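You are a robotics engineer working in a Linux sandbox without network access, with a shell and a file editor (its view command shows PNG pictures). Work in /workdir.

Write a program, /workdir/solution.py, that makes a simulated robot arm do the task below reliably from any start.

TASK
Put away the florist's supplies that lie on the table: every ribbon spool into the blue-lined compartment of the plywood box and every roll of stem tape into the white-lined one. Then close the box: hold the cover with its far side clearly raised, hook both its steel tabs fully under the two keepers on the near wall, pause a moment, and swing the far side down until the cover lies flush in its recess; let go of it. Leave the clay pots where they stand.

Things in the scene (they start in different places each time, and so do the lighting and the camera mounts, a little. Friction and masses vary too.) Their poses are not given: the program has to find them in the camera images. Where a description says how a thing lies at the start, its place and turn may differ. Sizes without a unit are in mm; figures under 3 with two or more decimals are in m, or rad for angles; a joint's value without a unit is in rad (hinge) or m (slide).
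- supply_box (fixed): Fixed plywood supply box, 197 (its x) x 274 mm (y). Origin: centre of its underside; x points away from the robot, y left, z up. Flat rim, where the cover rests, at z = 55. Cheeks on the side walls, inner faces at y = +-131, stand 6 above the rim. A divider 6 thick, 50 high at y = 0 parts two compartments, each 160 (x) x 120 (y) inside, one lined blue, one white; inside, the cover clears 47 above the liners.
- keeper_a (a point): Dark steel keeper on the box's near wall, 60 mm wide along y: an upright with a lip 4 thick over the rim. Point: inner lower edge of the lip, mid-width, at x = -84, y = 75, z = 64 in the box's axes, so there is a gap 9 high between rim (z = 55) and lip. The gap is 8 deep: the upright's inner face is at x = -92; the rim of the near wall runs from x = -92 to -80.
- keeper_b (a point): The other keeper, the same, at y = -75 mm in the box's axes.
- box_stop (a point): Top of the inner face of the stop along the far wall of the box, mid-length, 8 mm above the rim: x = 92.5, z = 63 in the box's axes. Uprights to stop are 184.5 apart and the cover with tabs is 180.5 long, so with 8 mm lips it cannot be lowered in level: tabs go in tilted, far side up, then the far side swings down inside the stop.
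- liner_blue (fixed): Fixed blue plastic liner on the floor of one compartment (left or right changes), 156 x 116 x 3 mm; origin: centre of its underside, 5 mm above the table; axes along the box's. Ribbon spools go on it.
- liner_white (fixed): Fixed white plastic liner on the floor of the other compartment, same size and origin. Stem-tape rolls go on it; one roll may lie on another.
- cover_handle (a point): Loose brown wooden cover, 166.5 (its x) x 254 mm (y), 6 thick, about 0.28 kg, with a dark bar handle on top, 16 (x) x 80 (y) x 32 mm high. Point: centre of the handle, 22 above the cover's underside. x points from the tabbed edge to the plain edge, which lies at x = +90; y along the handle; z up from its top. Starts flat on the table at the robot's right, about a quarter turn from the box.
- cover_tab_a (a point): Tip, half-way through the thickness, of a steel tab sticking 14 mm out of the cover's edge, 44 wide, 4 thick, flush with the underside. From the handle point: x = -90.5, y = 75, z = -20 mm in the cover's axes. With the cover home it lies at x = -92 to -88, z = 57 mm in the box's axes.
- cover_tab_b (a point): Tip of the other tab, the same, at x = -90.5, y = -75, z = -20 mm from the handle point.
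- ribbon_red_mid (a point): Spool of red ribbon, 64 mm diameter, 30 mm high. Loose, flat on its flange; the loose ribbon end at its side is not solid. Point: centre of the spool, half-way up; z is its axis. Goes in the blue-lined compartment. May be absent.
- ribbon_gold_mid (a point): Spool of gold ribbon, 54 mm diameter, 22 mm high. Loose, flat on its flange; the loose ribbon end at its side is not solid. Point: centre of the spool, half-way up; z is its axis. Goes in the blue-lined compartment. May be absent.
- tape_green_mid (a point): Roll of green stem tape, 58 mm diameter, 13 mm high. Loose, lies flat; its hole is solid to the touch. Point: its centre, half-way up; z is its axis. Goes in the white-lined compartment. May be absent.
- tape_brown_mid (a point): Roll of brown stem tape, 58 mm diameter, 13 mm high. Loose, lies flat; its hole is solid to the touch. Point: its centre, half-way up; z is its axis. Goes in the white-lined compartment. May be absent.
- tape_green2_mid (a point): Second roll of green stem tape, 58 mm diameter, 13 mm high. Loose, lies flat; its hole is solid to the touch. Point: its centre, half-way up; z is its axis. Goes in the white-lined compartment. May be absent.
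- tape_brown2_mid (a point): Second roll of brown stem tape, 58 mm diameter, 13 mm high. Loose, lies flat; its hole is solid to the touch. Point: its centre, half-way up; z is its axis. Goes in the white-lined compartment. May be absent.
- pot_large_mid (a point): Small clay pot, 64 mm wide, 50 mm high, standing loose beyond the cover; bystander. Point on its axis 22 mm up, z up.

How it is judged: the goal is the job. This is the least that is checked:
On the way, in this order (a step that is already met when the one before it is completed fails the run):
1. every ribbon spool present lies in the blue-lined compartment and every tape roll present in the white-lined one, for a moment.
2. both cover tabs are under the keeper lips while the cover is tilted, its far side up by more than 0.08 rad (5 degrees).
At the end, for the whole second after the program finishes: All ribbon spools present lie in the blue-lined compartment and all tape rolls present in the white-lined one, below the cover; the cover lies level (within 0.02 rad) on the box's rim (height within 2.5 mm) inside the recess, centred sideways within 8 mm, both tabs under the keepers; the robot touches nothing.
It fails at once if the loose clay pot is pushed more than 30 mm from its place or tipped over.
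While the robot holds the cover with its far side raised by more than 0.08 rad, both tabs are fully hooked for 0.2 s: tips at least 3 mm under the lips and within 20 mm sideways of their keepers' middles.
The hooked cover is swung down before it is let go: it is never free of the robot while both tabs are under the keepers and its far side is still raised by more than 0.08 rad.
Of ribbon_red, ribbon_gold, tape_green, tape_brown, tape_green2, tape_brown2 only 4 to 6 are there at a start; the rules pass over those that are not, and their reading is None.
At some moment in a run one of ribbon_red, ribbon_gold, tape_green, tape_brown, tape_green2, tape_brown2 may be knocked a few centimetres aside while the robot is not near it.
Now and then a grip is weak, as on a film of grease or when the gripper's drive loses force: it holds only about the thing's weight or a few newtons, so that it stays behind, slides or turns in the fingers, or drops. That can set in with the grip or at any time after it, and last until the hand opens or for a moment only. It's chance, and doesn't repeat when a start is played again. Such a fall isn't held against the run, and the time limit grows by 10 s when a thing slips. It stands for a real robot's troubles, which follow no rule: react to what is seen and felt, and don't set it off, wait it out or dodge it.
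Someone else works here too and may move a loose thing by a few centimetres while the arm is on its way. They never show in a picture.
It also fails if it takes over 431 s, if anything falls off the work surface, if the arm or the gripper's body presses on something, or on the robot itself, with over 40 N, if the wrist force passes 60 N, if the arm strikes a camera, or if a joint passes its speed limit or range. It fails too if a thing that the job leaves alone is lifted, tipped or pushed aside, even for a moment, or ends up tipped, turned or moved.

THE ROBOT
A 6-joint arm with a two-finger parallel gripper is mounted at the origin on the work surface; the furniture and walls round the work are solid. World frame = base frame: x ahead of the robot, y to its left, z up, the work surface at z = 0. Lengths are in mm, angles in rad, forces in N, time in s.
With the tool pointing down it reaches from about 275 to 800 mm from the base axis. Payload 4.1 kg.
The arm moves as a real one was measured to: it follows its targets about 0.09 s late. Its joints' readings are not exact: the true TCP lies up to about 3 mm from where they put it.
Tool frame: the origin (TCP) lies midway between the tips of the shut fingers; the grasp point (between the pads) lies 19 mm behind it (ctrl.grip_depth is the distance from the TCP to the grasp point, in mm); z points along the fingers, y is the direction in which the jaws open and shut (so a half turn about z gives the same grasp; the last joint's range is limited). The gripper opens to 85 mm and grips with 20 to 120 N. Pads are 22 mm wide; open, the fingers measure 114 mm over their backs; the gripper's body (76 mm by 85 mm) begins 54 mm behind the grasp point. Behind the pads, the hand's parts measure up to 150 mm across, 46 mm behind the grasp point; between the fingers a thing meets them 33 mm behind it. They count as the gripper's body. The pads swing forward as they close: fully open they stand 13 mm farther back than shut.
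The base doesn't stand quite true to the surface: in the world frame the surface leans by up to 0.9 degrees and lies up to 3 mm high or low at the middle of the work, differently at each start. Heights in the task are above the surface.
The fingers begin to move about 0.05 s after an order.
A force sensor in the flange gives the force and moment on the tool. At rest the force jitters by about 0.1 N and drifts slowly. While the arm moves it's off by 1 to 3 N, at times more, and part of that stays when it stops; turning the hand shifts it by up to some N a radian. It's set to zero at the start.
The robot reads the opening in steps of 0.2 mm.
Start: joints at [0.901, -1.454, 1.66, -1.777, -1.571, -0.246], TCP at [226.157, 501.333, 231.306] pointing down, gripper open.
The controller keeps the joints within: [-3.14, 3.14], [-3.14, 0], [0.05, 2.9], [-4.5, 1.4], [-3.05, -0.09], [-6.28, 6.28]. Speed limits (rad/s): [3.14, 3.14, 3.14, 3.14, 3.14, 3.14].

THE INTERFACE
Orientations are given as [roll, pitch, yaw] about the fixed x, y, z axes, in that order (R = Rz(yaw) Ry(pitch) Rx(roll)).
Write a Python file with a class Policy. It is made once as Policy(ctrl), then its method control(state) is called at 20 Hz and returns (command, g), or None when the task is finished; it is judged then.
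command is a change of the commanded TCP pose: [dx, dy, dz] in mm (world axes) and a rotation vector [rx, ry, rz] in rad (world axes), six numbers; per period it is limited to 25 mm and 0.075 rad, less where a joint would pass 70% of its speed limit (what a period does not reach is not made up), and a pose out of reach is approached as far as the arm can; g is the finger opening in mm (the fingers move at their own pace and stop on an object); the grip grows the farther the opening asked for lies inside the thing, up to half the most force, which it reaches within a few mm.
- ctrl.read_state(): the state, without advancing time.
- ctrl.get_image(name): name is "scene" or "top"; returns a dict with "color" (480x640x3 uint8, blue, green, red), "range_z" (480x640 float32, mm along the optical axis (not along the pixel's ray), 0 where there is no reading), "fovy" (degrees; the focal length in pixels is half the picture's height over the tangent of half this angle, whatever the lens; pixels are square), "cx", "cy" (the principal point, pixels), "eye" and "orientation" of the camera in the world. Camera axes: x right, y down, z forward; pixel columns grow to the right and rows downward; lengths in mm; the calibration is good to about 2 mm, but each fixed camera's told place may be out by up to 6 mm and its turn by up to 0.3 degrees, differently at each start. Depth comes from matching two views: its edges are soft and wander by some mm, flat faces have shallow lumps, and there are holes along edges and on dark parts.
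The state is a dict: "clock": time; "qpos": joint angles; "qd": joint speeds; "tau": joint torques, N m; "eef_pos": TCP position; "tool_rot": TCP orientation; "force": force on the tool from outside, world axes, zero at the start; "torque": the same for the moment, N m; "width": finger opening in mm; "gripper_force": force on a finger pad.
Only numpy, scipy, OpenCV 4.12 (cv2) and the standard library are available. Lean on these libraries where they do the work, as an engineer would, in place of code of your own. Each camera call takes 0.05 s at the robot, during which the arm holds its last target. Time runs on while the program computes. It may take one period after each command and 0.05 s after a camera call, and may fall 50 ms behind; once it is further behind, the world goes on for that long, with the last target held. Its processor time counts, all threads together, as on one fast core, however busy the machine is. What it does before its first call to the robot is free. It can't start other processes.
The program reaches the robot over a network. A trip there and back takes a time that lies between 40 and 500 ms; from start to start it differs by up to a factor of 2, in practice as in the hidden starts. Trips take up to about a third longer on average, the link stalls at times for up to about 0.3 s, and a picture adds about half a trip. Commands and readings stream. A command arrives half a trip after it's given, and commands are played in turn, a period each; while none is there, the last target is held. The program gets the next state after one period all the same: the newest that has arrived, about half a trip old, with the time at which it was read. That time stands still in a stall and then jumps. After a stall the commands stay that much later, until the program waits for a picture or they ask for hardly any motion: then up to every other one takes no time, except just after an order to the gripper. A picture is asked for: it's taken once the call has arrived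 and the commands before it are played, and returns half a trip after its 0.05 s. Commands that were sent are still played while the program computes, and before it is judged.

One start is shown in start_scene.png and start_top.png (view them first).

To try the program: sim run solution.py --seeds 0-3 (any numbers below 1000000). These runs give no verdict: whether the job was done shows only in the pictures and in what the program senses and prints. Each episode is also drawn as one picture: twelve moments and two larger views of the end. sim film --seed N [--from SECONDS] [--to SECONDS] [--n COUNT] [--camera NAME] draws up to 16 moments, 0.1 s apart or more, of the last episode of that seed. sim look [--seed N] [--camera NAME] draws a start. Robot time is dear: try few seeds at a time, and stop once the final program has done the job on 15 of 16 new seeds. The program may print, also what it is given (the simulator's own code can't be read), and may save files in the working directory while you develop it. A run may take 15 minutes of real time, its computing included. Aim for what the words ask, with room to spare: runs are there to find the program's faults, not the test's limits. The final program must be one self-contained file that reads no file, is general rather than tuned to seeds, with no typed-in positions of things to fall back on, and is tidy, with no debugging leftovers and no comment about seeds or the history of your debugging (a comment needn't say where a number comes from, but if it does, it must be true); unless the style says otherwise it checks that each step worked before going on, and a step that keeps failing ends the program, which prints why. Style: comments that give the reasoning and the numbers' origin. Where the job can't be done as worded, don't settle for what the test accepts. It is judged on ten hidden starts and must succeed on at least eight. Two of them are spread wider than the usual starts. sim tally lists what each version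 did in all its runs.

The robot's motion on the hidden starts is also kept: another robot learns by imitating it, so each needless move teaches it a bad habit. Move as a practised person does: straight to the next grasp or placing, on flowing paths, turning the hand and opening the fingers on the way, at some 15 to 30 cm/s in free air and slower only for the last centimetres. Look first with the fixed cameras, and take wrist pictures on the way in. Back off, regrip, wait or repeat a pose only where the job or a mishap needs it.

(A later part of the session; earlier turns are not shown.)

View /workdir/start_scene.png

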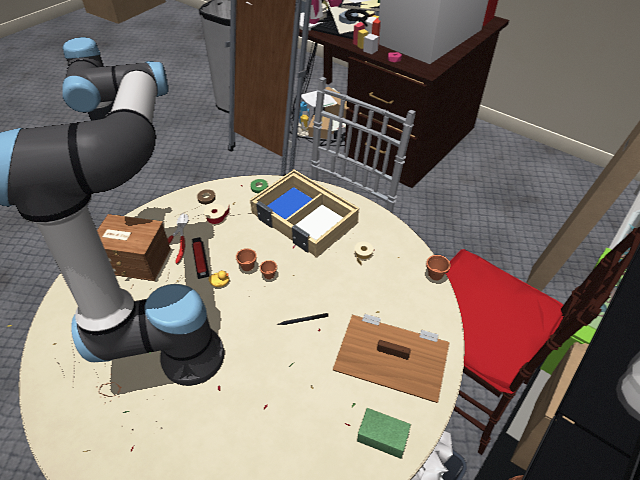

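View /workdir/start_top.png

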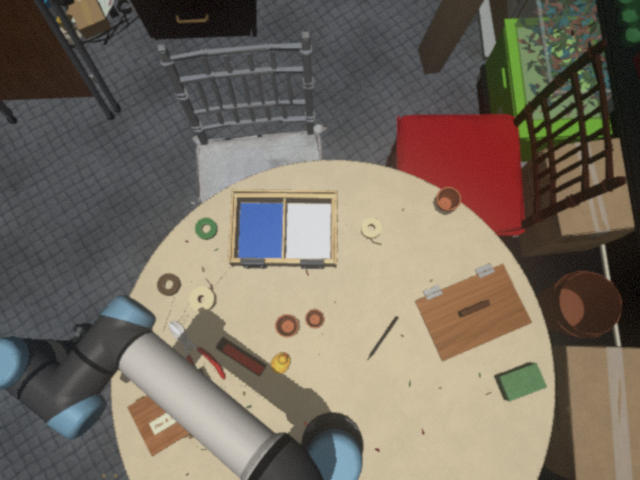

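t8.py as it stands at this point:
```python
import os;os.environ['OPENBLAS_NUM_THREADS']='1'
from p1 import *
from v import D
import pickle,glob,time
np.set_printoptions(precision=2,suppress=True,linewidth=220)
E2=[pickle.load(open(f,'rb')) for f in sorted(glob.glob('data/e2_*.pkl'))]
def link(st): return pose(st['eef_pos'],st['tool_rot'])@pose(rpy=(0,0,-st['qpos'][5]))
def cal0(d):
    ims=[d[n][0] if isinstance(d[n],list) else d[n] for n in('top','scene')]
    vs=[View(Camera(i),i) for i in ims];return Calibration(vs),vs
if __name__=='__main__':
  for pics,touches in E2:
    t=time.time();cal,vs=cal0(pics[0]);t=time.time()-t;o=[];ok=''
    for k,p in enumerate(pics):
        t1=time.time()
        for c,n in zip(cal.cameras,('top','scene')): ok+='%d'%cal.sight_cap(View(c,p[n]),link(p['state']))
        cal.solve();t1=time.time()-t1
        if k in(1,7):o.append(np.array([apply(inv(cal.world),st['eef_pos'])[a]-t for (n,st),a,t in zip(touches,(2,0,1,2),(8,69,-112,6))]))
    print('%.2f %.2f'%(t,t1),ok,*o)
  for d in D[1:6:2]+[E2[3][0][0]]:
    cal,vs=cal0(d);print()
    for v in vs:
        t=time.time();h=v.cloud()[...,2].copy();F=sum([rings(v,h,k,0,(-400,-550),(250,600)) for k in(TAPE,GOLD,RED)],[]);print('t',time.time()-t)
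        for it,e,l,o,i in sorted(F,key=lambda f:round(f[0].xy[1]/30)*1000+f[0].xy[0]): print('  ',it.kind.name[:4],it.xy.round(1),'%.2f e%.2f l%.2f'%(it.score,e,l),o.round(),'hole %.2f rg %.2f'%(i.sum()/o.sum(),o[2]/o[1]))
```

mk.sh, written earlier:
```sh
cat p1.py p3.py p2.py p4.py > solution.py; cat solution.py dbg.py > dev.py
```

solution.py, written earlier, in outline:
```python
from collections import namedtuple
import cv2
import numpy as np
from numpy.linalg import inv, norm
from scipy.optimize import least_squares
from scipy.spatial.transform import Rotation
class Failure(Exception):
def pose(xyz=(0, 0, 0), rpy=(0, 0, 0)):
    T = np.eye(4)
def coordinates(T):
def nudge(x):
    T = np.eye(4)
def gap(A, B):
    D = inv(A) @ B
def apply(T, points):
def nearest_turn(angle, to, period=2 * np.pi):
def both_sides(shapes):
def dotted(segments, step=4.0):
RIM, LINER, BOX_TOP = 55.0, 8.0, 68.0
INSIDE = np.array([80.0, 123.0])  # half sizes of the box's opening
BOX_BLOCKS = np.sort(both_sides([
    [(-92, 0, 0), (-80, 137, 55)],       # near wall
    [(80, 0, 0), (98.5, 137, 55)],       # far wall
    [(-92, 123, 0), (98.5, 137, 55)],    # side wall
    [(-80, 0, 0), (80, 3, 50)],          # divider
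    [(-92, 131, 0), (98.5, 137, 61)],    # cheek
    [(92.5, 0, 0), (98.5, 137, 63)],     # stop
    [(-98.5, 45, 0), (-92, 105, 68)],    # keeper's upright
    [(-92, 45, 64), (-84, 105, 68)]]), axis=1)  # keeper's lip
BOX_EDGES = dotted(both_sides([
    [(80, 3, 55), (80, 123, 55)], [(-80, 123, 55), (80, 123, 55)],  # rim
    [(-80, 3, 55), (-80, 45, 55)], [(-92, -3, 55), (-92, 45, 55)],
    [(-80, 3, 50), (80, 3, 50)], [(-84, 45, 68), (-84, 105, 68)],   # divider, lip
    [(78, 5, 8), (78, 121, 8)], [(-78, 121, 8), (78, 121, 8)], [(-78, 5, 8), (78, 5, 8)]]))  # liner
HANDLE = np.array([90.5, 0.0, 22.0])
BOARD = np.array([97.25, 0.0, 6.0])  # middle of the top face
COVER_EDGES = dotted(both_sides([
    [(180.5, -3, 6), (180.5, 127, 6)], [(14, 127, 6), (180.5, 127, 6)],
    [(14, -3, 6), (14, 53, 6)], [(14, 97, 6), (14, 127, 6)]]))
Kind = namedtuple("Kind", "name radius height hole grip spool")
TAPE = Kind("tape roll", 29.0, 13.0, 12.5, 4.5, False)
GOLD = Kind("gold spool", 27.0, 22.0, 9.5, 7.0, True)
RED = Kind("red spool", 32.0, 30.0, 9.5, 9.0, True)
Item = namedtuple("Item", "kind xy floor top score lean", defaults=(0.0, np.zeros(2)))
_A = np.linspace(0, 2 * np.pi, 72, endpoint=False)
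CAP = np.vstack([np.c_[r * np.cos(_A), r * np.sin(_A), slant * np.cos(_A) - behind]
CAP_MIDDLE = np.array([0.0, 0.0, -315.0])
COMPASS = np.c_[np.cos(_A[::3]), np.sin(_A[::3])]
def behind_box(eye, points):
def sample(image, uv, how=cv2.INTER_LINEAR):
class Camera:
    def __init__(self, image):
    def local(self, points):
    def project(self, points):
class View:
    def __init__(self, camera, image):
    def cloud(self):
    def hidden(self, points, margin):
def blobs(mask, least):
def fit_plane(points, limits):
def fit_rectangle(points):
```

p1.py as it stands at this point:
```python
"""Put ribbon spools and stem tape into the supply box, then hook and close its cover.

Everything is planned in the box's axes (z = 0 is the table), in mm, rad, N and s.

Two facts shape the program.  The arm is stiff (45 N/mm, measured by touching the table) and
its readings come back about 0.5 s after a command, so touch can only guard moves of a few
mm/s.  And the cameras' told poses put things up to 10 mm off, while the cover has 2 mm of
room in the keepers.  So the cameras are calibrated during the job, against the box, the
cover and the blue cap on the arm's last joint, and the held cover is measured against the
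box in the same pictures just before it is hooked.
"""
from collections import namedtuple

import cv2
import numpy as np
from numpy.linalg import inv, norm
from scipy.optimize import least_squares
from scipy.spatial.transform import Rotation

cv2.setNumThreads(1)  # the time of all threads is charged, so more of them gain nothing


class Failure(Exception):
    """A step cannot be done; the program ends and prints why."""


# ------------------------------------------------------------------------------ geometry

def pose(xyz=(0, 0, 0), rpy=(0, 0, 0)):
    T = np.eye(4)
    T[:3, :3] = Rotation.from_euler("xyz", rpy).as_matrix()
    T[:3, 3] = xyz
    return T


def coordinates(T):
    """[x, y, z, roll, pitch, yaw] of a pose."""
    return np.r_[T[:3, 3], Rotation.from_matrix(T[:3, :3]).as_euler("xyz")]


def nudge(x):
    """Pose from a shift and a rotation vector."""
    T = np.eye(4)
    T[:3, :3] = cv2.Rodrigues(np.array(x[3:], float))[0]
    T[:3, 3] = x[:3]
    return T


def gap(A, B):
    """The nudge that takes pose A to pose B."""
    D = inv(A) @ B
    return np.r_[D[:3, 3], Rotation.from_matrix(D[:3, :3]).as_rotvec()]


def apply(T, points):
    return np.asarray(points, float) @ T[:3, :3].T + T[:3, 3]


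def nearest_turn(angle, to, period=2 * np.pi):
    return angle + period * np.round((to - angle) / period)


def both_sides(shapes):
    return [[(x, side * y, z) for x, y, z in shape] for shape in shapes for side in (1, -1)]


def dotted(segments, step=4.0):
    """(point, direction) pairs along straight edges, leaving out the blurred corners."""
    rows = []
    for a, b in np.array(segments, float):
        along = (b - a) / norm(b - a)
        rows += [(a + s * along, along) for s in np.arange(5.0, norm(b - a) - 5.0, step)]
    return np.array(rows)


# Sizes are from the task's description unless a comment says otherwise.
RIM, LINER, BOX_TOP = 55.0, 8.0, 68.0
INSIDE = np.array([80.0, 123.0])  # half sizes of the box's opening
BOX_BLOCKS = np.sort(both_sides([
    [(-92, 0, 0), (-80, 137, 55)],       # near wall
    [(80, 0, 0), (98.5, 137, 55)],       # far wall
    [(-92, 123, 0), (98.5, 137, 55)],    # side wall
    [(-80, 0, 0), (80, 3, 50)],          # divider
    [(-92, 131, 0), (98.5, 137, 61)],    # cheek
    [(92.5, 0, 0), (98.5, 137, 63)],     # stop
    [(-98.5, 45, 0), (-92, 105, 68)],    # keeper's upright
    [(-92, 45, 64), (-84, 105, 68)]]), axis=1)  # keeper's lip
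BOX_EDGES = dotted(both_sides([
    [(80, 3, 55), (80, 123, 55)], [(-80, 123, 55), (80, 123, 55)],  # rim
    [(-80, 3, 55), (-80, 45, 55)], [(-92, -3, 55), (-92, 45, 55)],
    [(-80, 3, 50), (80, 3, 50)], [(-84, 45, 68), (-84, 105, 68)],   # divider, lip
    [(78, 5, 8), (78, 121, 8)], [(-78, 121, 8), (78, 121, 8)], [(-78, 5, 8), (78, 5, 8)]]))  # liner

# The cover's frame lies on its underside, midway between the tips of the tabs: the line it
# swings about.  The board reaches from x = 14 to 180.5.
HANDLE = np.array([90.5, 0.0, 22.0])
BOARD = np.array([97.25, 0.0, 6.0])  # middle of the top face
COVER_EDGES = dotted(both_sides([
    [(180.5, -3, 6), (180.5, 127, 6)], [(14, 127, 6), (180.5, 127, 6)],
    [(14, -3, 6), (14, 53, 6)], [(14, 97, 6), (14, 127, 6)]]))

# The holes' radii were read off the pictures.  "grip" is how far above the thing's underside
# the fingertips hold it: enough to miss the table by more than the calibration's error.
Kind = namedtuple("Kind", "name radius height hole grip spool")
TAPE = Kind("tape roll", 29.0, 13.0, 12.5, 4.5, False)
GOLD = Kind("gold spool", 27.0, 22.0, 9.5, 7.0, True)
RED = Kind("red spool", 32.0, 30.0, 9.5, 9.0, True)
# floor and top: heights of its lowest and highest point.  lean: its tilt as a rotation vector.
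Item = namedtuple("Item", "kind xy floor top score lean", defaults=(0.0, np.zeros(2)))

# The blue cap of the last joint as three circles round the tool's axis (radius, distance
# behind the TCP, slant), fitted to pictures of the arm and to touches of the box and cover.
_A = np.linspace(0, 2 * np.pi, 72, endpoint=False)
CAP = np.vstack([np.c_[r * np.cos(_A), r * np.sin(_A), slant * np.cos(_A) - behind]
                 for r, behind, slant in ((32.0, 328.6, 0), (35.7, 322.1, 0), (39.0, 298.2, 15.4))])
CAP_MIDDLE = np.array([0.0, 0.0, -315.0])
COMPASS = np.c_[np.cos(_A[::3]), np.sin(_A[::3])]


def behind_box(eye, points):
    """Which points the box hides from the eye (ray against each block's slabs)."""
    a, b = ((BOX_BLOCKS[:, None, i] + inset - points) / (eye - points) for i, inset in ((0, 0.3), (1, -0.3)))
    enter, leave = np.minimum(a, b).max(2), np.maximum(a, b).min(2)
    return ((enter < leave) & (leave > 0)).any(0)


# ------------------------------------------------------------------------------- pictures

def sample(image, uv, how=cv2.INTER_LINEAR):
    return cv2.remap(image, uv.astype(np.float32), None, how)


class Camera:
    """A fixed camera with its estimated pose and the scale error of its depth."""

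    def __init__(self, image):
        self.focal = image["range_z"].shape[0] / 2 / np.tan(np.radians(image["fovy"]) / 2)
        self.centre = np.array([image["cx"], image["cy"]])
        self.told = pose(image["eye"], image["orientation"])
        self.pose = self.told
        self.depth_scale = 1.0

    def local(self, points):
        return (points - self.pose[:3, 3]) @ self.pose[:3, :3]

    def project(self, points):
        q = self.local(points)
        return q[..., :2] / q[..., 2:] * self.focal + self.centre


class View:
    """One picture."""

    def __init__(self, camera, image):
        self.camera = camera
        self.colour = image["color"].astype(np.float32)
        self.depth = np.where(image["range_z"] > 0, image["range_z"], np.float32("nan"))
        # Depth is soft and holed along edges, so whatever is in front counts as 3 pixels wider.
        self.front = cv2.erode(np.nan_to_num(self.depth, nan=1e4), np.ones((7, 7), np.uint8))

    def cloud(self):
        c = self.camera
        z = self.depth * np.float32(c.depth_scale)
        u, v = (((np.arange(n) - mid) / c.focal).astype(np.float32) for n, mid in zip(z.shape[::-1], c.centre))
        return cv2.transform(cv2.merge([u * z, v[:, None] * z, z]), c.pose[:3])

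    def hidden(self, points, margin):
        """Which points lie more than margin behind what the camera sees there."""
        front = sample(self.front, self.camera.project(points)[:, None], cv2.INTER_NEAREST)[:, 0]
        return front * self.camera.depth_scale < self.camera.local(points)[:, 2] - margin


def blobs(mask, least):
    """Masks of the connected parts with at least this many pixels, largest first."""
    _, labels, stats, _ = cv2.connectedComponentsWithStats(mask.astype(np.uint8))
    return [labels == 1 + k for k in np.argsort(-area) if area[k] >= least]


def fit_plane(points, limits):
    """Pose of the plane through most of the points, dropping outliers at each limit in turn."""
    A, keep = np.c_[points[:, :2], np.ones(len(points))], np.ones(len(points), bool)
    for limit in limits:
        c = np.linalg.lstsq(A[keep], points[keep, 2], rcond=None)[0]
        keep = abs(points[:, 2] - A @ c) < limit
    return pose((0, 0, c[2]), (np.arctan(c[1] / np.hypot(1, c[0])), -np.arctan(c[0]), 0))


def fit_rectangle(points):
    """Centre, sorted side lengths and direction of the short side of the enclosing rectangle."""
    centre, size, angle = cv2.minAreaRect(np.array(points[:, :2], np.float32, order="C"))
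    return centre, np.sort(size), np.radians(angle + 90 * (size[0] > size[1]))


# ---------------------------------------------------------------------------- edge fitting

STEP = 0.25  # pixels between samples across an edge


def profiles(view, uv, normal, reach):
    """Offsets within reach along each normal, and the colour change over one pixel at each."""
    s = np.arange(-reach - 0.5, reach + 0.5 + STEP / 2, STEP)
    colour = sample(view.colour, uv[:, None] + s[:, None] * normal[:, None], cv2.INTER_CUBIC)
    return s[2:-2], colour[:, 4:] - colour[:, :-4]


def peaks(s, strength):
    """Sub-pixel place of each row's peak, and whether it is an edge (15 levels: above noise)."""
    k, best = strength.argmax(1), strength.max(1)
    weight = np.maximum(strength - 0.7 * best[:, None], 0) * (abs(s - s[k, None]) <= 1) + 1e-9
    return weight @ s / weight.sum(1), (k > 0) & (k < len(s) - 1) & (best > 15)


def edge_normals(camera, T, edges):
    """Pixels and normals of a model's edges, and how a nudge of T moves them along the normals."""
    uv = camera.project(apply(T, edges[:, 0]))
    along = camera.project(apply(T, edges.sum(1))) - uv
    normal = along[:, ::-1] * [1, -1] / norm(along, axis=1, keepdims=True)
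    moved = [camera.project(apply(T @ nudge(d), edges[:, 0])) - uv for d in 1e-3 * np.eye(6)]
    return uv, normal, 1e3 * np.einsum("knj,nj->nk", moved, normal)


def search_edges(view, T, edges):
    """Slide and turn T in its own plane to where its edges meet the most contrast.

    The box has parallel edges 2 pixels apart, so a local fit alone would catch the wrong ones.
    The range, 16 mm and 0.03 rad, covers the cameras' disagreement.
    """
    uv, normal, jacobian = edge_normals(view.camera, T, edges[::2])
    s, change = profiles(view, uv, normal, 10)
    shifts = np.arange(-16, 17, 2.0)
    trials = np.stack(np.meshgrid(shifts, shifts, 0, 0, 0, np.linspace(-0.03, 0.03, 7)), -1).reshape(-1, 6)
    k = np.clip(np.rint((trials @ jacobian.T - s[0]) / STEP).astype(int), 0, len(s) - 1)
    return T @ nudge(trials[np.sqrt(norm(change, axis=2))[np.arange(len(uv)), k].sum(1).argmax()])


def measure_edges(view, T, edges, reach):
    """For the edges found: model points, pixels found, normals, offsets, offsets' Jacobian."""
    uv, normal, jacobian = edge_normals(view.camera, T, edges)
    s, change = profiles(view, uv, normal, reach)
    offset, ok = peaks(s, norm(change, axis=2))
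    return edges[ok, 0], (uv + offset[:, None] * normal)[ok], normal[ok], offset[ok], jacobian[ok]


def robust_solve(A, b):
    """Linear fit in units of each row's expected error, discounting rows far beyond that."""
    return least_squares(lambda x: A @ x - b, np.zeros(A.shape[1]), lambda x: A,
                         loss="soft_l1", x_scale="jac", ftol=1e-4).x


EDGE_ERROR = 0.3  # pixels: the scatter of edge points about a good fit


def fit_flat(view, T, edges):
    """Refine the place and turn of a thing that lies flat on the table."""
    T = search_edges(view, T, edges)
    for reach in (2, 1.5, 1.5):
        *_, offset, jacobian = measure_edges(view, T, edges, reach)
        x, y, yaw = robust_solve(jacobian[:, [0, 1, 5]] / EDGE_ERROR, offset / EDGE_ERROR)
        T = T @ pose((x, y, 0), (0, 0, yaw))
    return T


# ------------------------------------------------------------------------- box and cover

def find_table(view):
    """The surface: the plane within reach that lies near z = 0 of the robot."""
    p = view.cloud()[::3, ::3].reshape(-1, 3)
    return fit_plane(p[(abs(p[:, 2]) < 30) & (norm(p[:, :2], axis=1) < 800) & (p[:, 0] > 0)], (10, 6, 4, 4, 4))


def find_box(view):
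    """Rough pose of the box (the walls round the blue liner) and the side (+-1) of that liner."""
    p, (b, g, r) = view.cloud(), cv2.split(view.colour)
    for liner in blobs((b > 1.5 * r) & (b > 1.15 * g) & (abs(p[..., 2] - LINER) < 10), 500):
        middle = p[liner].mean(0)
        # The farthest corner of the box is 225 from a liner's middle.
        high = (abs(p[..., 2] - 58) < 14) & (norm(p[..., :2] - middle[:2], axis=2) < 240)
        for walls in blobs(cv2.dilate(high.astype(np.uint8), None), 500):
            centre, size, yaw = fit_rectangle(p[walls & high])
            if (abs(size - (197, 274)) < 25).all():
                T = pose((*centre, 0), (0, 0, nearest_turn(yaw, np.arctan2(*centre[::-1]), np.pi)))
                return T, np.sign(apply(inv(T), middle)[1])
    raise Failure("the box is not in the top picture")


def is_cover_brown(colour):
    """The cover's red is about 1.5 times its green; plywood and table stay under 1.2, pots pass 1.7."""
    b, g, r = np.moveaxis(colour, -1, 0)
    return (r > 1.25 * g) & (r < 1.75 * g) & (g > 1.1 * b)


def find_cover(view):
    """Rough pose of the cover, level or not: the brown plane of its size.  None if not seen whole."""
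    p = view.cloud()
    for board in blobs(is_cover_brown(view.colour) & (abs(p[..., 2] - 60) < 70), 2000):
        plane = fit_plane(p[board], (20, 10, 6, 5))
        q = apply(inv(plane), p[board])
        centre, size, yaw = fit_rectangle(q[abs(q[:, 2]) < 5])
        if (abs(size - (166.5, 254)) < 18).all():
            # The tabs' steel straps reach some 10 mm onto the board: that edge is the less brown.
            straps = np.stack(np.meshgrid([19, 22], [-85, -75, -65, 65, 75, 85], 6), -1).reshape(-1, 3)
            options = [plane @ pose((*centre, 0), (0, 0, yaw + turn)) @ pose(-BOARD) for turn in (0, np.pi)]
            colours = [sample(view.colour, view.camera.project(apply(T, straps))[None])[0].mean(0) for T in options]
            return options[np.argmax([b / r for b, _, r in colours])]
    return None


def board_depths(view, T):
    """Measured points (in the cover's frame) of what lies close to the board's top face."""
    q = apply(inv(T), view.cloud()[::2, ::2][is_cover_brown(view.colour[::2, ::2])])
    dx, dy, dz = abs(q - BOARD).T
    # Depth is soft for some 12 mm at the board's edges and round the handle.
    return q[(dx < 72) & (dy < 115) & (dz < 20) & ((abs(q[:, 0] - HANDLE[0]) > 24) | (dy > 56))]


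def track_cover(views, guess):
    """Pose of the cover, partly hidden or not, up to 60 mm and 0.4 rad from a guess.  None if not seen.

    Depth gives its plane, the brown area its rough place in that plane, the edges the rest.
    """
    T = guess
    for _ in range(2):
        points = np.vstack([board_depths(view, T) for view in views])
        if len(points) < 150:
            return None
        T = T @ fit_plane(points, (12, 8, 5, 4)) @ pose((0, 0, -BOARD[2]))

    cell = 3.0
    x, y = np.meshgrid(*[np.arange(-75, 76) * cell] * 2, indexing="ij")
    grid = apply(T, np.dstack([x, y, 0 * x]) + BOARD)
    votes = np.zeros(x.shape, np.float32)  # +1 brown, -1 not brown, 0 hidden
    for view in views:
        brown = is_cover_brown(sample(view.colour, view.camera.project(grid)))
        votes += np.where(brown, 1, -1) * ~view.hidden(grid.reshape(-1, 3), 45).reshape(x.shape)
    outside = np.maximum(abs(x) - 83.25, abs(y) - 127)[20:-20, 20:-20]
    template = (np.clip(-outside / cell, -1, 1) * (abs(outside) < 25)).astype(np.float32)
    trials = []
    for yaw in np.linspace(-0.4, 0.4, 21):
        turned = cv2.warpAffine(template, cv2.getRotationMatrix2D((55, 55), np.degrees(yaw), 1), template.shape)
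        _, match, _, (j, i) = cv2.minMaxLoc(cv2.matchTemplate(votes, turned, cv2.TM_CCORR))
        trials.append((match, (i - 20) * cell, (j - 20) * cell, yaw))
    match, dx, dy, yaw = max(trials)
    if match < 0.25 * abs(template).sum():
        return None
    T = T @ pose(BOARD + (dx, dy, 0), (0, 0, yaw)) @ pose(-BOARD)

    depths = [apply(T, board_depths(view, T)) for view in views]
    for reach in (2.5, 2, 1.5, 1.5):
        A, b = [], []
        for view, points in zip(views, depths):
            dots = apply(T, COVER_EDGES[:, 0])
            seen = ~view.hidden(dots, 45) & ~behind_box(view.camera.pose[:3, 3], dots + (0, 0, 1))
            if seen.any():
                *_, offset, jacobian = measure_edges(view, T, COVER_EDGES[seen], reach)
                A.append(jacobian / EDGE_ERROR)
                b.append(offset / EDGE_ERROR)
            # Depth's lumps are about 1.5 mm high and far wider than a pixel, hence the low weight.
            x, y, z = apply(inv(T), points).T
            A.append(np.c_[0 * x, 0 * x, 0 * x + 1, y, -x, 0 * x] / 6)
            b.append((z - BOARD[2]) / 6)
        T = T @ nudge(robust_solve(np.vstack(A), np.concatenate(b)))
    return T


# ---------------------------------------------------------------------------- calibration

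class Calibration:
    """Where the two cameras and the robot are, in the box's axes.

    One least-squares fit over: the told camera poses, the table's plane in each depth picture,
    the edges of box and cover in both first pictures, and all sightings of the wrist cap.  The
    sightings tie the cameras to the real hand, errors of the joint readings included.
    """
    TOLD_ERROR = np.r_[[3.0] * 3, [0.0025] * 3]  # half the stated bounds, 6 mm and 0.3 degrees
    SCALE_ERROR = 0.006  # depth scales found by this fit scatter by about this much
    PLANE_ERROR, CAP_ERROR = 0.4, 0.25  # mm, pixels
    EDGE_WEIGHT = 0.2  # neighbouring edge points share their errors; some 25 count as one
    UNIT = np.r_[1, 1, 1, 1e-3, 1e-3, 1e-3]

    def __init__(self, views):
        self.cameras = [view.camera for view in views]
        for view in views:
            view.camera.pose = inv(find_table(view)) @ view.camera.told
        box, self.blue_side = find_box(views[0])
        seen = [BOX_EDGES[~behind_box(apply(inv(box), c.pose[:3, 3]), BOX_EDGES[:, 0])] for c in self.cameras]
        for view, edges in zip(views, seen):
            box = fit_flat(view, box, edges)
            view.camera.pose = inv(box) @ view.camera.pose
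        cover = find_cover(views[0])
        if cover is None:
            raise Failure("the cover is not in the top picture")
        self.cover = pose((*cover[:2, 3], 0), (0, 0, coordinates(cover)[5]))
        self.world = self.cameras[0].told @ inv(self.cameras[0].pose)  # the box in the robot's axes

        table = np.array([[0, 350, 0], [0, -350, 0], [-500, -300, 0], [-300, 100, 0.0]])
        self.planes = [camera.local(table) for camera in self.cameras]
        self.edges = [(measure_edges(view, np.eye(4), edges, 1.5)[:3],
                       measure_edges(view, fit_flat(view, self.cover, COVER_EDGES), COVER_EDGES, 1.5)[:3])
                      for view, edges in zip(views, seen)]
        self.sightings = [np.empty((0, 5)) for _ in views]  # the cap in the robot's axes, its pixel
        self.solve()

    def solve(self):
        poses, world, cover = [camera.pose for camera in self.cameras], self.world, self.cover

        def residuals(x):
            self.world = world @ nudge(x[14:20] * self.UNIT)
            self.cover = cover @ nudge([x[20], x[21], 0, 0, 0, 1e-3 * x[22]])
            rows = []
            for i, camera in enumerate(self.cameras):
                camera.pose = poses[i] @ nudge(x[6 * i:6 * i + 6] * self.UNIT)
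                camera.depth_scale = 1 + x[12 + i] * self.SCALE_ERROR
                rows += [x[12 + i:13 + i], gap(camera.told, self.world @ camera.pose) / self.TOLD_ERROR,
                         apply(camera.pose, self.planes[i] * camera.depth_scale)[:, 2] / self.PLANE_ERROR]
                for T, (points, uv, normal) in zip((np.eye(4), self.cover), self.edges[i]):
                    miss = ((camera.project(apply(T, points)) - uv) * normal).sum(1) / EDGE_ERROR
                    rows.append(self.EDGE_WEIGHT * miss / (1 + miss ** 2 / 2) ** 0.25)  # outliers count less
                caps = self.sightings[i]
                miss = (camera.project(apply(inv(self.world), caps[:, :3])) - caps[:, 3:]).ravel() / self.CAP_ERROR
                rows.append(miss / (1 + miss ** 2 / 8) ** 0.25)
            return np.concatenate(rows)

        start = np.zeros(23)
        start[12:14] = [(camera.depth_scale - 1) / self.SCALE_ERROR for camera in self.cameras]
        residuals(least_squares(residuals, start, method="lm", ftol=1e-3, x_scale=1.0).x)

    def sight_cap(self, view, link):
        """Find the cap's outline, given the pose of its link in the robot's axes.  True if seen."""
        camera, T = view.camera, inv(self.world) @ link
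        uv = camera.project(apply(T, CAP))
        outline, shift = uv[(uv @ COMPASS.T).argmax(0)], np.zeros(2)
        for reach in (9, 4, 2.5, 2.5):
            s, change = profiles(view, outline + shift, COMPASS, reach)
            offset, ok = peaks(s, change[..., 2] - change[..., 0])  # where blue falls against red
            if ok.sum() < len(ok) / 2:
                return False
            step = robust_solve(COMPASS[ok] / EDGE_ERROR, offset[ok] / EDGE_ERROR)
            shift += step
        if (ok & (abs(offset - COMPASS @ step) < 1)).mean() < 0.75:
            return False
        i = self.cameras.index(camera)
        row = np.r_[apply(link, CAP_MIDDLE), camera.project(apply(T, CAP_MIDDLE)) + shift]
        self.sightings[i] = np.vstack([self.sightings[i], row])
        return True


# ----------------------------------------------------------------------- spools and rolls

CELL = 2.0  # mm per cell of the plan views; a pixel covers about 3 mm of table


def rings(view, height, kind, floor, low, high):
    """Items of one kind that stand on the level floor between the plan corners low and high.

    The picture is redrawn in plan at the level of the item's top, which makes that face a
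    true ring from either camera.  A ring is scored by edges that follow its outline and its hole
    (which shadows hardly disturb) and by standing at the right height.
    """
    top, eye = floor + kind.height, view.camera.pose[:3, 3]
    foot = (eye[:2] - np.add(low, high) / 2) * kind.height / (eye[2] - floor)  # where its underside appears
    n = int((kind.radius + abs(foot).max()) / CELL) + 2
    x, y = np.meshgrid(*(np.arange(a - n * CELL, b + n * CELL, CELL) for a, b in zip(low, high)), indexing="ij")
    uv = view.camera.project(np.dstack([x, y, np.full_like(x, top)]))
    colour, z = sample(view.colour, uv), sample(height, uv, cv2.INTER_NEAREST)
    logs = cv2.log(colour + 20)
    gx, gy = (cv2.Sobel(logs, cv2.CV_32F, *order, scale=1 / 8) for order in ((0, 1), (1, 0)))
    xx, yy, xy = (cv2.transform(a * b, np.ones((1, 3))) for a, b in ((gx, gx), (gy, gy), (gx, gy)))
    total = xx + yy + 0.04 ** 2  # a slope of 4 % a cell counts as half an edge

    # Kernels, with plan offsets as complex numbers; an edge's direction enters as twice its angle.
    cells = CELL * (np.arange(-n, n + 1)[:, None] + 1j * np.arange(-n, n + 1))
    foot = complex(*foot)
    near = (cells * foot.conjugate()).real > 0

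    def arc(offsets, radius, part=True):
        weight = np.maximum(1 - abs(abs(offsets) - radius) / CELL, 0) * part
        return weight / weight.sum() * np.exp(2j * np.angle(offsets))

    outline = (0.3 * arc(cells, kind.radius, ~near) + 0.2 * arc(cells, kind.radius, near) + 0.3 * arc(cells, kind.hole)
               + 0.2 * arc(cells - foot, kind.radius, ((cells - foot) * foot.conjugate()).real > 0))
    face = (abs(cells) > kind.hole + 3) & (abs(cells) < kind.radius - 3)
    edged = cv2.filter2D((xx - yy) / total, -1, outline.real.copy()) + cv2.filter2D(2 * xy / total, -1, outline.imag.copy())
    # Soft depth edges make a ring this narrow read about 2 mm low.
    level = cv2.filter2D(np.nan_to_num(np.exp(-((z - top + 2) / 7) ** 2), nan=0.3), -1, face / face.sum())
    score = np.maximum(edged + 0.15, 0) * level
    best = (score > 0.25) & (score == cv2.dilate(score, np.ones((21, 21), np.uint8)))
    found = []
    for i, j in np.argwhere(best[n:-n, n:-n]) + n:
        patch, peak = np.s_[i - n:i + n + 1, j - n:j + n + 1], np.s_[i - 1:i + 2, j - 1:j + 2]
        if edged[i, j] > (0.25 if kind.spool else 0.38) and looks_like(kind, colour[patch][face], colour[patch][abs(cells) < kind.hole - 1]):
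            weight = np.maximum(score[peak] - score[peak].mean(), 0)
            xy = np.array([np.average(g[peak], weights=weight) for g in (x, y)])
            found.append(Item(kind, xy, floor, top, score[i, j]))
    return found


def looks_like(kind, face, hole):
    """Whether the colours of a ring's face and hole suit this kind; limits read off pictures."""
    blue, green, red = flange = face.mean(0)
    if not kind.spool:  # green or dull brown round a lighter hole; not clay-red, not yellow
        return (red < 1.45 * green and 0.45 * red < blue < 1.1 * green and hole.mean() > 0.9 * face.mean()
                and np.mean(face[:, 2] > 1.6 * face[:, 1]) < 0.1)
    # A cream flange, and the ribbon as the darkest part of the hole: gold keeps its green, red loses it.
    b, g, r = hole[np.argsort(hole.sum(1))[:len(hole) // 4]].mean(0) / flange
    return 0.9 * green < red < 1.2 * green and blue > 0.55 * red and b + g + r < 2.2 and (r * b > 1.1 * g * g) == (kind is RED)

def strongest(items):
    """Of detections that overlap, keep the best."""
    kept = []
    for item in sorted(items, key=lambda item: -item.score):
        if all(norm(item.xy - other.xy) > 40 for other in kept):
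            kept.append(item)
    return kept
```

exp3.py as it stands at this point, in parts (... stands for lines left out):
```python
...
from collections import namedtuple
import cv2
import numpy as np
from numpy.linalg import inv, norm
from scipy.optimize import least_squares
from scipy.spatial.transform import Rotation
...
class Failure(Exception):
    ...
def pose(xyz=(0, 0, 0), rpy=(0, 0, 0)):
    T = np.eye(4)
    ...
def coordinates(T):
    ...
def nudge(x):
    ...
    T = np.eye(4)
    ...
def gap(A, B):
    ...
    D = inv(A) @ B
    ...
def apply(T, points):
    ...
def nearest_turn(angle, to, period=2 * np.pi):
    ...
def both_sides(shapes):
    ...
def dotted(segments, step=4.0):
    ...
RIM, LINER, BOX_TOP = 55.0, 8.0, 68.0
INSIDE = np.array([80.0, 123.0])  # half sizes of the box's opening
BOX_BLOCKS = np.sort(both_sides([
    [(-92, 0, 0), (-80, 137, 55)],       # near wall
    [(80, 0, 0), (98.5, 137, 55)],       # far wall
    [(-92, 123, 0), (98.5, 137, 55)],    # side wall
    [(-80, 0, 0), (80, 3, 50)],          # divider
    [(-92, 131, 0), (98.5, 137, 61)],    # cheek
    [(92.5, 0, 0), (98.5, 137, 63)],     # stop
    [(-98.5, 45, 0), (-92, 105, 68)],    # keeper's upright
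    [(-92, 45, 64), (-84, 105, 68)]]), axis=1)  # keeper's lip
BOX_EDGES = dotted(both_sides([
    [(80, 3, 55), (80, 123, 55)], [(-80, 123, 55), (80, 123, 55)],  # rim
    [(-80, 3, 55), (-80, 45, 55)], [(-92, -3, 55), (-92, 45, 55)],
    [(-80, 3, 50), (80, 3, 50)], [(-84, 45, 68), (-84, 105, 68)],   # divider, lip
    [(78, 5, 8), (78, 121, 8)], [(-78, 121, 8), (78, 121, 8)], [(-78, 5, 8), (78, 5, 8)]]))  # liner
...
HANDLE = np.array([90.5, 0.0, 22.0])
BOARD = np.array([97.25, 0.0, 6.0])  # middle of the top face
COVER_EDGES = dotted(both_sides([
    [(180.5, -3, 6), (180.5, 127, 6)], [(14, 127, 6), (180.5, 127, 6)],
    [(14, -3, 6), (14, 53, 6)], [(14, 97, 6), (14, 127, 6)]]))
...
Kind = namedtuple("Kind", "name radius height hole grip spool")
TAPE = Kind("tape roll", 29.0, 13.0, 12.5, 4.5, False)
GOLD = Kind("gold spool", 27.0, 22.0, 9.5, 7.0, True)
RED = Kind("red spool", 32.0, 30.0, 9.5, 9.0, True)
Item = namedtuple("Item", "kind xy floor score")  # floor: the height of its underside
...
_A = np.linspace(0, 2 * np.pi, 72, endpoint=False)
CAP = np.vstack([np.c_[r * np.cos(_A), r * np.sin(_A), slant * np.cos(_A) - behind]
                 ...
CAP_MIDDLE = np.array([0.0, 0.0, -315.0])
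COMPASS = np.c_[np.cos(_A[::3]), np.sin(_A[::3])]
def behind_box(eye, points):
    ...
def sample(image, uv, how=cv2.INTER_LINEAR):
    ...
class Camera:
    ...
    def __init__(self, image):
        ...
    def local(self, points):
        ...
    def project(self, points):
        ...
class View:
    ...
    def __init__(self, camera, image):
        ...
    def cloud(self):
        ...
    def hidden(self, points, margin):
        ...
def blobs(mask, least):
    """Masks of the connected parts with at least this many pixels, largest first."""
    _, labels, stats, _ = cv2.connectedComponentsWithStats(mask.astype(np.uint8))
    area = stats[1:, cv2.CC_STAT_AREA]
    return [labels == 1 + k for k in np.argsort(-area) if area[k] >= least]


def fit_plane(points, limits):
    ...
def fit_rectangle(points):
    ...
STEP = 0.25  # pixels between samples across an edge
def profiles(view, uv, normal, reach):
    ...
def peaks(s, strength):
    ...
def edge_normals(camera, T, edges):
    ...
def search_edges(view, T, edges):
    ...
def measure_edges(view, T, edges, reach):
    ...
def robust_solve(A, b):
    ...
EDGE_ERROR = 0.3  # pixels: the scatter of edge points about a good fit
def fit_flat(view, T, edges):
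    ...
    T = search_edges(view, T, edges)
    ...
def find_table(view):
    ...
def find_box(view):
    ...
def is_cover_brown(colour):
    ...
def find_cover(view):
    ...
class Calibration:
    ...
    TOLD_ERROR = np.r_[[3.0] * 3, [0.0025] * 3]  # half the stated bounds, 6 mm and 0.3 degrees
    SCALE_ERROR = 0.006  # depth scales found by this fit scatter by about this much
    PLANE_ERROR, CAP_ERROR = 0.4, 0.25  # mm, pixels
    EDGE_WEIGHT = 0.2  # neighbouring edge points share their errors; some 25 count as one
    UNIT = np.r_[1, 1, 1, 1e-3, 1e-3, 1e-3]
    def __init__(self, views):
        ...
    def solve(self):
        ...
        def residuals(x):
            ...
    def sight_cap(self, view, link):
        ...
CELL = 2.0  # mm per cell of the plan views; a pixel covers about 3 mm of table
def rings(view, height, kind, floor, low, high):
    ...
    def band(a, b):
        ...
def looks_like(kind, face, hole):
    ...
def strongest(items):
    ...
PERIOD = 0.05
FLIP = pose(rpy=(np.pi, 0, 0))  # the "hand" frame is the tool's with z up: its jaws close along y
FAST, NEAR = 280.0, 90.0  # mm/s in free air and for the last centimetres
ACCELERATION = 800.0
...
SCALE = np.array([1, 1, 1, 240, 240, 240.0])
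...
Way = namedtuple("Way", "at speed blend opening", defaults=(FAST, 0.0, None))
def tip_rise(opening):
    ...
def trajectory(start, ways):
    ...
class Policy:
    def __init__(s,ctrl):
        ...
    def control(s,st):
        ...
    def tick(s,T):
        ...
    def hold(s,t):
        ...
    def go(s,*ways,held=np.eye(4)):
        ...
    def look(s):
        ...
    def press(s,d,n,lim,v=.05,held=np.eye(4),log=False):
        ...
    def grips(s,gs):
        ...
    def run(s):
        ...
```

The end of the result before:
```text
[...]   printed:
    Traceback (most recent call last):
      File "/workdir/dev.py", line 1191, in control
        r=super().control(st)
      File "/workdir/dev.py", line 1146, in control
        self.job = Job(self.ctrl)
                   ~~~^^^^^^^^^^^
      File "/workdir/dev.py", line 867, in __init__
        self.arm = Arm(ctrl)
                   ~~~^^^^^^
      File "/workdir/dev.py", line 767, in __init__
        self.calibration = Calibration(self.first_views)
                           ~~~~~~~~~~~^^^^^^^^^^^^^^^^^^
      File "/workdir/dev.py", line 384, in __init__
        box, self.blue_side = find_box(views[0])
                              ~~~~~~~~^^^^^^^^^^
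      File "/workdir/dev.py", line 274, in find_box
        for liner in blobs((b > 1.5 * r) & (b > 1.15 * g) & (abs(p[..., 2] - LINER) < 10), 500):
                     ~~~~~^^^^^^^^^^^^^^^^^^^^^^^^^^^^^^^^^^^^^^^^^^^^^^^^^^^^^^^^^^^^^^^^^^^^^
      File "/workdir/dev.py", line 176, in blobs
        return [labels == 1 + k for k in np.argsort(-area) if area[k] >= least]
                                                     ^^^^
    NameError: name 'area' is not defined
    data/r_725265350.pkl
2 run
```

```bash
cd /workdir; python3 - <<'E'
s=open('p1.py').read()
s=s.replace("    return [labels == 1 + k","    area = stats[1:, cv2.CC_STAT_AREA]\n    return [labels == 1 + k")
open('p1.py','w').write(s)
E
sh mk.sh; cat > t10.py <<'E'
from t8 import *
import solution as S
rng=np.random.default_rng(0)
for pics,_ in E2:
    vs=[S.View(S.Camera(pics[0][n]),pics[0][n]) for n in('top','scene')];cal=S.Calibration(vs)
    t=time.time();tb=S.Table(cal,vs);print('%.2f'%(time.time()-t),[(i.kind.name[0],*i.xy.round().tolist(),np.round(tb.plan_grasp(i),1).tolist()) for i in tb.items])
    v=S.View(cal.cameras[1],pics[6]['scene'])
    for k in range(2):
        g=cal.cover@pose(HANDLE)@pose((*rng.uniform(-35,35,2),0),(0,0,rng.uniform(-.3,.3)))@pose(-HANDLE)
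        t=time.time();T=S.track_cover([v],g);print('   %.2f'%(time.time()-t),None if T is None else gap(cal.cover,T)*[1,1,1,1e3,1e3,1e3])
E
python3 t10.py
```

```text
0.40 [('t', -249.0, 257.0, [50.0, 0.0, 80.0, 4.5]), ('t', 8.0, 280.0, [27.2, 0.0, 80.0, 4.5]), ('t', -96.0, 312.0, [37.4, 0.0, 80.0, 4.5]), ('t', -159.0, 173.0, [24.8, 0.0, 80.0, 4.5]), ('g', -11.0, -216.0, [11.6, -0.8, 76.0, 7.0]), ('r', -176.0, 382.0, [13.9, 0.9, 85.0, 9.0])]
   0.04 [-1.38  0.06  0.42 -8.26 14.78  8.12]
   0.04 [-1.37  0.06  0.45 -8.32 14.96  8.19]
0.34 [('t', -99.0, 246.0, [36.8, 0.0, 80.0, 4.5]), ('t', -174.0, 120.0, [14.3, 0.0, 80.0, 4.5]), ('t', -181.0, 218.0, [14.3, 0.0, 80.0, 4.5]), ('t', 60.0, -232.0, [22.3, 0.0, 80.0, 4.5]), ('g', 12.0, 251.0, [43.6, 0.0, 76.0, 7.0])]
   0.03 [-0.14  0.37  1.17  2.71 15.   -1.91]
   0.04 [-0.17  0.35  1.2   2.21 15.56 -1.71]
0.30 [('t', -199.0, 246.0, [50.0, 0.0, 80.0, 4.5]), ('t', -115.0, 355.0, [24.3, 0.0, 80.0, 4.5]), ('t', 120.0, -229.0, [13.1, 0.4, 80.0, 4.5]), ('t', -107.0, 248.0, [24.3, 0.0, 80.0, 4.5]), ('r', 30.0, 248.0, [10.0, -0.3, 85.0, 9.0]), ('g', 9.0, 338.0, [10.2, -0.3, 76.0, 7.0])]
   0.03 [-0.52  0.21  0.5   0.05  9.92 -1.63]
   0.03 [-0.52  0.21  0.52 -0.05 10.   -1.61]
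0.40 [('t', -226.0, 337.0, [13.7, 0.8, 80.0, 4.5]), ('t', -209.0, 246.0, [12.0, -0.4, 80.0, 4.5]), ('t', 114.0, -215.0, [9.7, -0.3, 80.0, 4.5]), ('t', -231.0, 438.0, [10.1, 0.0, 80.0, 4.5]), ('r', -129.0, 370.0, [13.3, 0.3, 85.0, 9.0])]
   0.04 [-0.8  -0.03  0.57  0.41 13.88  1.02]
   0.04 [-0.84 -0.05  0.49  0.16 13.79  1.14]
0.32 [('t', -80.0, 205.0, [11.7, -0.7, 80.0, 4.5]), ('t', -71.0, -278.0, [28.4, 0.0, 80.0, 4.5]), ('t', -151.0, 302.0, [35.0, 0.0, 80.0, 4.5]), ('r', -71.0, 316.0, [11.3, 0.1, 85.0, 9.0]), ('g', 15.0, 223.0, [15.2, 0.0, 76.0, 7.0])]
   0.04 [-0.7   0.24  1.15  3.46 20.31 -1.93]
   0.04 [-0.69  0.25  1.16  3.55 20.26 -1.95]
0.40 [('t', 3.0, 324.0, [37.0, 0.0, 80.0, 4.5]), ('t', 60.0, -193.0, [9.8, -1.2, 80.0, 4.5]), ('t', -74.0, 239.0, [29.5, 0.0, 80.0, 4.5]), ('r', -109.0, 409.0, [50.0, 0.0, 85.0, 9.0]), ('g', -181.0, 279.0, [10.6, -0.1, 76.0, 7.0])]
   0.04 [-0.    0.65  1.48  9.28 20.46 -4.72]
   0.04 [ 0.02  0.64  1.52  8.91 20.46 -4.53]
```

```bash
cd /workdir; sim run dev.py --seeds 1-3
```

```text
seed 1: stopped at 73.31 s: the program stopped with an error, or used up its computing time (73.31 s, 2.07 s of it while the program computed)
  peaks (forces smoothed over 0.04 s; joint_speed as a share of its limit): {'wrist_N': 20.13, 'joint_speed': 0.42}; upsets: ['tape_brown knocked at 42.6 s']
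  printed:
    Traceback (most recent call last):
      File "/workdir/dev.py", line 1192, in control
        r=super().control(st)
      File "/workdir/dev.py", line 1151, in control
        return next(self.steps, None)
      File "/workdir/dev.py", line 884, in run
        elif (yield from self.close_box()):
              ^^^^^^^^^^^^^^^^^^^^^^^^^^^
      File "/workdir/dev.py", line 1014, in close_box
        yield from self.let_go_of_cover()
      File "/workdir/dev.py", line 1120, in let_go_of_cover
        cover = track_cover((yield from arm.look("top", "scene")), self.cover)
                             ^^^^^^^^^^^^^^^^^^^^^^^^^^^^^^^^^^^
      File "/workdir/dev.py", line 823, in look
        views = [View(self.calibration.cameras[self.CAMERAS.index(name)], self.ctrl.get_image(name)) for name in names]
                                                                          ~~~~~~~~~~~~~~~~~~~^^^^^^
      File "/workdir/dev.py", line 1165, in get_image
        im=s.c.get_image(n);s.rec(('img',n,im,s.c.read_state()));return im
                            ~~~~~^^^^^^^^^^^^^^^^^^^^^^^^^^^^^^^
      File "/workdir/dev.py", line 1190, in rec
        def rec(s,x): pickle.dump(x,s.f);s.f.flush()
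                      ~~~~~~~~~~~^^^^^^^
    OSError: [Errno 27] File too large
    data/r_748892860.pkl
     upd 0.0 + t(111,193,0|0.93) t(48,364,0|0.86) t(-46,241,0|0.85) t(75,-211,0|0.81) g(47,276,0|0.52) r(-64,341,0|0.51) -  []
     cover 44.0 1 [-109.3 -317.1    0.     0.     0.  2701.2] -> [-108.9 -318.9    0.7   -5.7   17.1 2700.5]
     upd 45.8 + t(11,95,21|0.55) - t(35,63,21|0.66) []
     cover 49.1 2 [-108.9 -318.9    0.     0.     0.  2700.5] -> [-109.6 -318.2    0.1   -5.4   15.4 2693.4]
    49.1 s, trying to close the box: it slipped out of the fingers
     cover 50.8 1 [-109.6 -318.2    0.     0.     0.  2693.4] -> [-109.7 -318.7    0.7  -13.1   15.4 2694. ]
     cover 55.8 2 [-109.7 -318.7    0.     0.     0.  2694. ] -> [-110.5 -318.4    0.1   -7.4   15.6 2687.4]
    55.8 s, trying to close the box: it slipped out of the fingers
     cover 57.5 1 [-110.5 -318.4    0.     0.     0.  2687.4] -> [-111.  -319.1    0.6   -7.1   11.1 2686.6]
     cover 63.9 2 [ -76.    0.   80.    0. -170.    0.] -> [ -76.     0.2   80.3   10.5 -166.9   -2.6]
     cover 67.8 2 [ -90.7    0.    56.8    0.  -170.     0. ] -> [ -90.7   -1.8   56.6   -1.6 -169.     1. ]
seed 2: stopped at 76.37 s: the program stopped with an error, or used up its computing time (76.37 s, 2.37 s of it while the program computed)
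  peaks (forces smoothed over 0.04 s; joint_speed as a share of its limit): {'wrist_N': 14.41, 'joint_speed': 0.44}; upsets: ['ribbon_red was moved 19 mm at 3.3 s', 'tape_brown2 knocked at 55.1 s']
  printed:
    Traceback (most recent call last):
      File "/workdir/dev.py", line 1192, in control
        r=super().control(st)
      File "/workdir/dev.py", line 1151, in control
        return next(self.steps, None)
      File "/workdir/dev.py", line 884, in run
        elif (yield from self.close_box()):
              ^^^^^^^^^^^^^^^^^^^^^^^^^^^
      File "/workdir/dev.py", line 1000, in close_box
        held = yield from self.measure_hold(held)
               ^^^^^^^^^^^^^^^^^^^^^^^^^^^^^^^^^^
      File "/workdir/dev.py", line 1076, in measure_hold
        views = yield from self.arm.look("top", "scene")
                ^^^^^^^^^^^^^^^^^^^^^^^^^^^^^^^^^^^^^^^^
      File "/workdir/dev.py", line 823, in look
        views = [View(self.calibration.cameras[self.CAMERAS.index(name)], self.ctrl.get_image(name)) for name in names]
                                                                          ~~~~~~~~~~~~~~~~~~~^^^^^^
      File "/workdir/dev.py", line 1165, in get_image
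        im=s.c.get_image(n);s.rec(('img',n,im,s.c.read_state()));return im
                            ~~~~~^^^^^^^^^^^^^^^^^^^^^^^^^^^^^^^
      File "/workdir/dev.py", line 1190, in rec
        def rec(s,x): pickle.dump(x,s.f);s.f.flush()
                      ~~~~~~~~~~~^^^^^^^
    OSError: [Errno 27] File too large
    data/r_749031208.pkl
     upd 0.0 + t(11,315,0|0.81) t(161,-210,0|0.78) t(-175,299,0|0.76) t(-187,427,0|0.68) g(-66,220,0|0.57) r(-77,358,0|0.53) -  []
     upd 7.7 + t(-169,394,0|0.73) r(-60,349,0|0.50) - r(-78,357,0|0.50) []
    7.7 s, trying to put the supplies away: it slipped out of the fingers
     upd 12.7 + t(-155,371,0|0.63) -  []
    12.7 s, trying to put the supplies away: it slipped out of the fingers
     upd 22.0 + t(-130,342,0|0.80) -  []
    22.0 s, trying to put the supplies away: it slipped out of the fingers
     upd 47.2 + t(-174,296,0|0.65) -  []
    47.2 s, trying to put the supplies away: it slipped out of the fingers
     upd 56.9 + t(8,91,21|0.38) - t(37,63,21|0.00) []
     cover 69.8 1 [ -54.6 -373.4    0.     0.     0.  3136.6] -> [ -55.  -374.1    1.3   -4.4   14.7 3138.6]
seed 3: stopped at 68.19 s: the program stopped with an error, or used up its computing time (68.19 s, 1.67 s of it while the program computed)
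  peaks (forces smoothed over 0.04 s; joint_speed as a share of its limit): {'wrist_N': 17.32, 'joint_speed': 0.42}; upsets: ['ribbon_red was moved 25 mm at 8.1 s', 'tape_green2 knocked at 34.5 s']
  printed:
    Traceback (most recent call last):
      File "/workdir/dev.py", line 1192, in control
        r=super().control(st)
      File "/workdir/dev.py", line 1151, in control
        return next(self.steps, None)
      File "/workdir/dev.py", line 884, in run
        elif (yield from self.close_box()):
              ^^^^^^^^^^^^^^^^^^^^^^^^^^^
      File "/workdir/dev.py", line 995, in close_box
        held = yield from self.pick_up_cover()
               ^^^^^^^^^^^^^^^^^^^^^^^^^^^^^^^
      File "/workdir/dev.py", line 1037, in pick_up_cover
        view = yield from arm.grip(16)
               ^^^^^^^^^^^^^^^^^^^^^^^
      File "/workdir/dev.py", line 834, in grip
        view, = yield from self.look("top", settle=closing)
                ^^^^^^^^^^^^^^^^^^^^^^^^^^^^^^^^^^^^^^^^^^^
      File "/workdir/dev.py", line 823, in look
        views = [View(self.calibration.cameras[self.CAMERAS.index(name)], self.ctrl.get_image(name)) for name in names]
                                                                          ~~~~~~~~~~~~~~~~~~~^^^^^^
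      File "/workdir/dev.py", line 1165, in get_image
        im=s.c.get_image(n);s.rec(('img',n,im,s.c.read_state()));return im
                            ~~~~~^^^^^^^^^^^^^^^^^^^^^^^^^^^^^^^
      File "/workdir/dev.py", line 1190, in rec
        def rec(s,x): pickle.dump(x,s.f);s.f.flush()
                      ~~~~~~~~~~~^^^^^^^
    OSError: [Errno 27] File too large
    data/r_748891320.pkl
     upd 0.0 + t(-170,201,0|0.91) t(26,245,0|0.89) t(-120,385,0|0.87) r(76,-230,0|0.51) g(-79,193,0|0.34) -  []
     upd 16.6 + r(64,-209,0|0.65) - r(76,-229,0|0.63) []
     cover 35.6 1 [-100.  -329.     0.     0.     0.  2814.6] -> [-101.  -330.6    0.4  -12.5    7.5 2817. ]
     upd 37.3 + t(31,72,21|0.83) - t(37,63,21|0.00) []
     cover 42.0 2 [ -76.    -0.    80.     0.2 -169.9    0. ] -> [ -74.5    0.2   71.1    4.6 -172.6   -7.8]
     cover 45.6 2 [ -90.7    0.    56.9    0.  -170.    -0. ] -> [ -91.1   -1.6   58.5   -1.8 -161.7   -1.2]
     cover 50.6 2 [ -91.1   -1.6   58.5   -1.8 -161.7   -1.2] -> [-88.3   0.6  50.4  28.4 -43.7   3.8]
    50.6 s, trying to close the box: the cover is not seated
     cover 51.6 1 [-88.3   0.6  50.4  28.4 -43.7   3.8] -> [-89.9   1.6  50.1  32.  -62.5 -16.8]
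     cover 56.4 2 [ -76.    -0.    80.     0.1 -170.     0. ] -> [ -77.8    1.4   80.2  -28.7 -141.2    1.1]
     cover 60.1 2 [ -90.6    0.    56.7    0.  -169.9    0. ] -> [ -90.3   -1.8   57.6   -4.4 -163.2    1.9]
     cover 65.2 2 [ -90.3   -1.8   57.6   -4.4 -163.2    1.9] -> [-88.1   0.7  51.1  25.3 -37.8   5.1]
    65.2 s, trying to close the box: the cover is not seated
     cover 66.2 1 [-88.1   0.7  51.1  25.3 -37.8   5.1] -> [-90.4   1.5  51.5  30.8 -55.2 -17.3]
seed 1 drawn, picture: /workdir/pics/film_23_1.png
seed 2 drawn, picture: /workdir/pics/film_23_2.png
seed 3 drawn, picture: /workdir/pics/film_23_3.png
3 run
```

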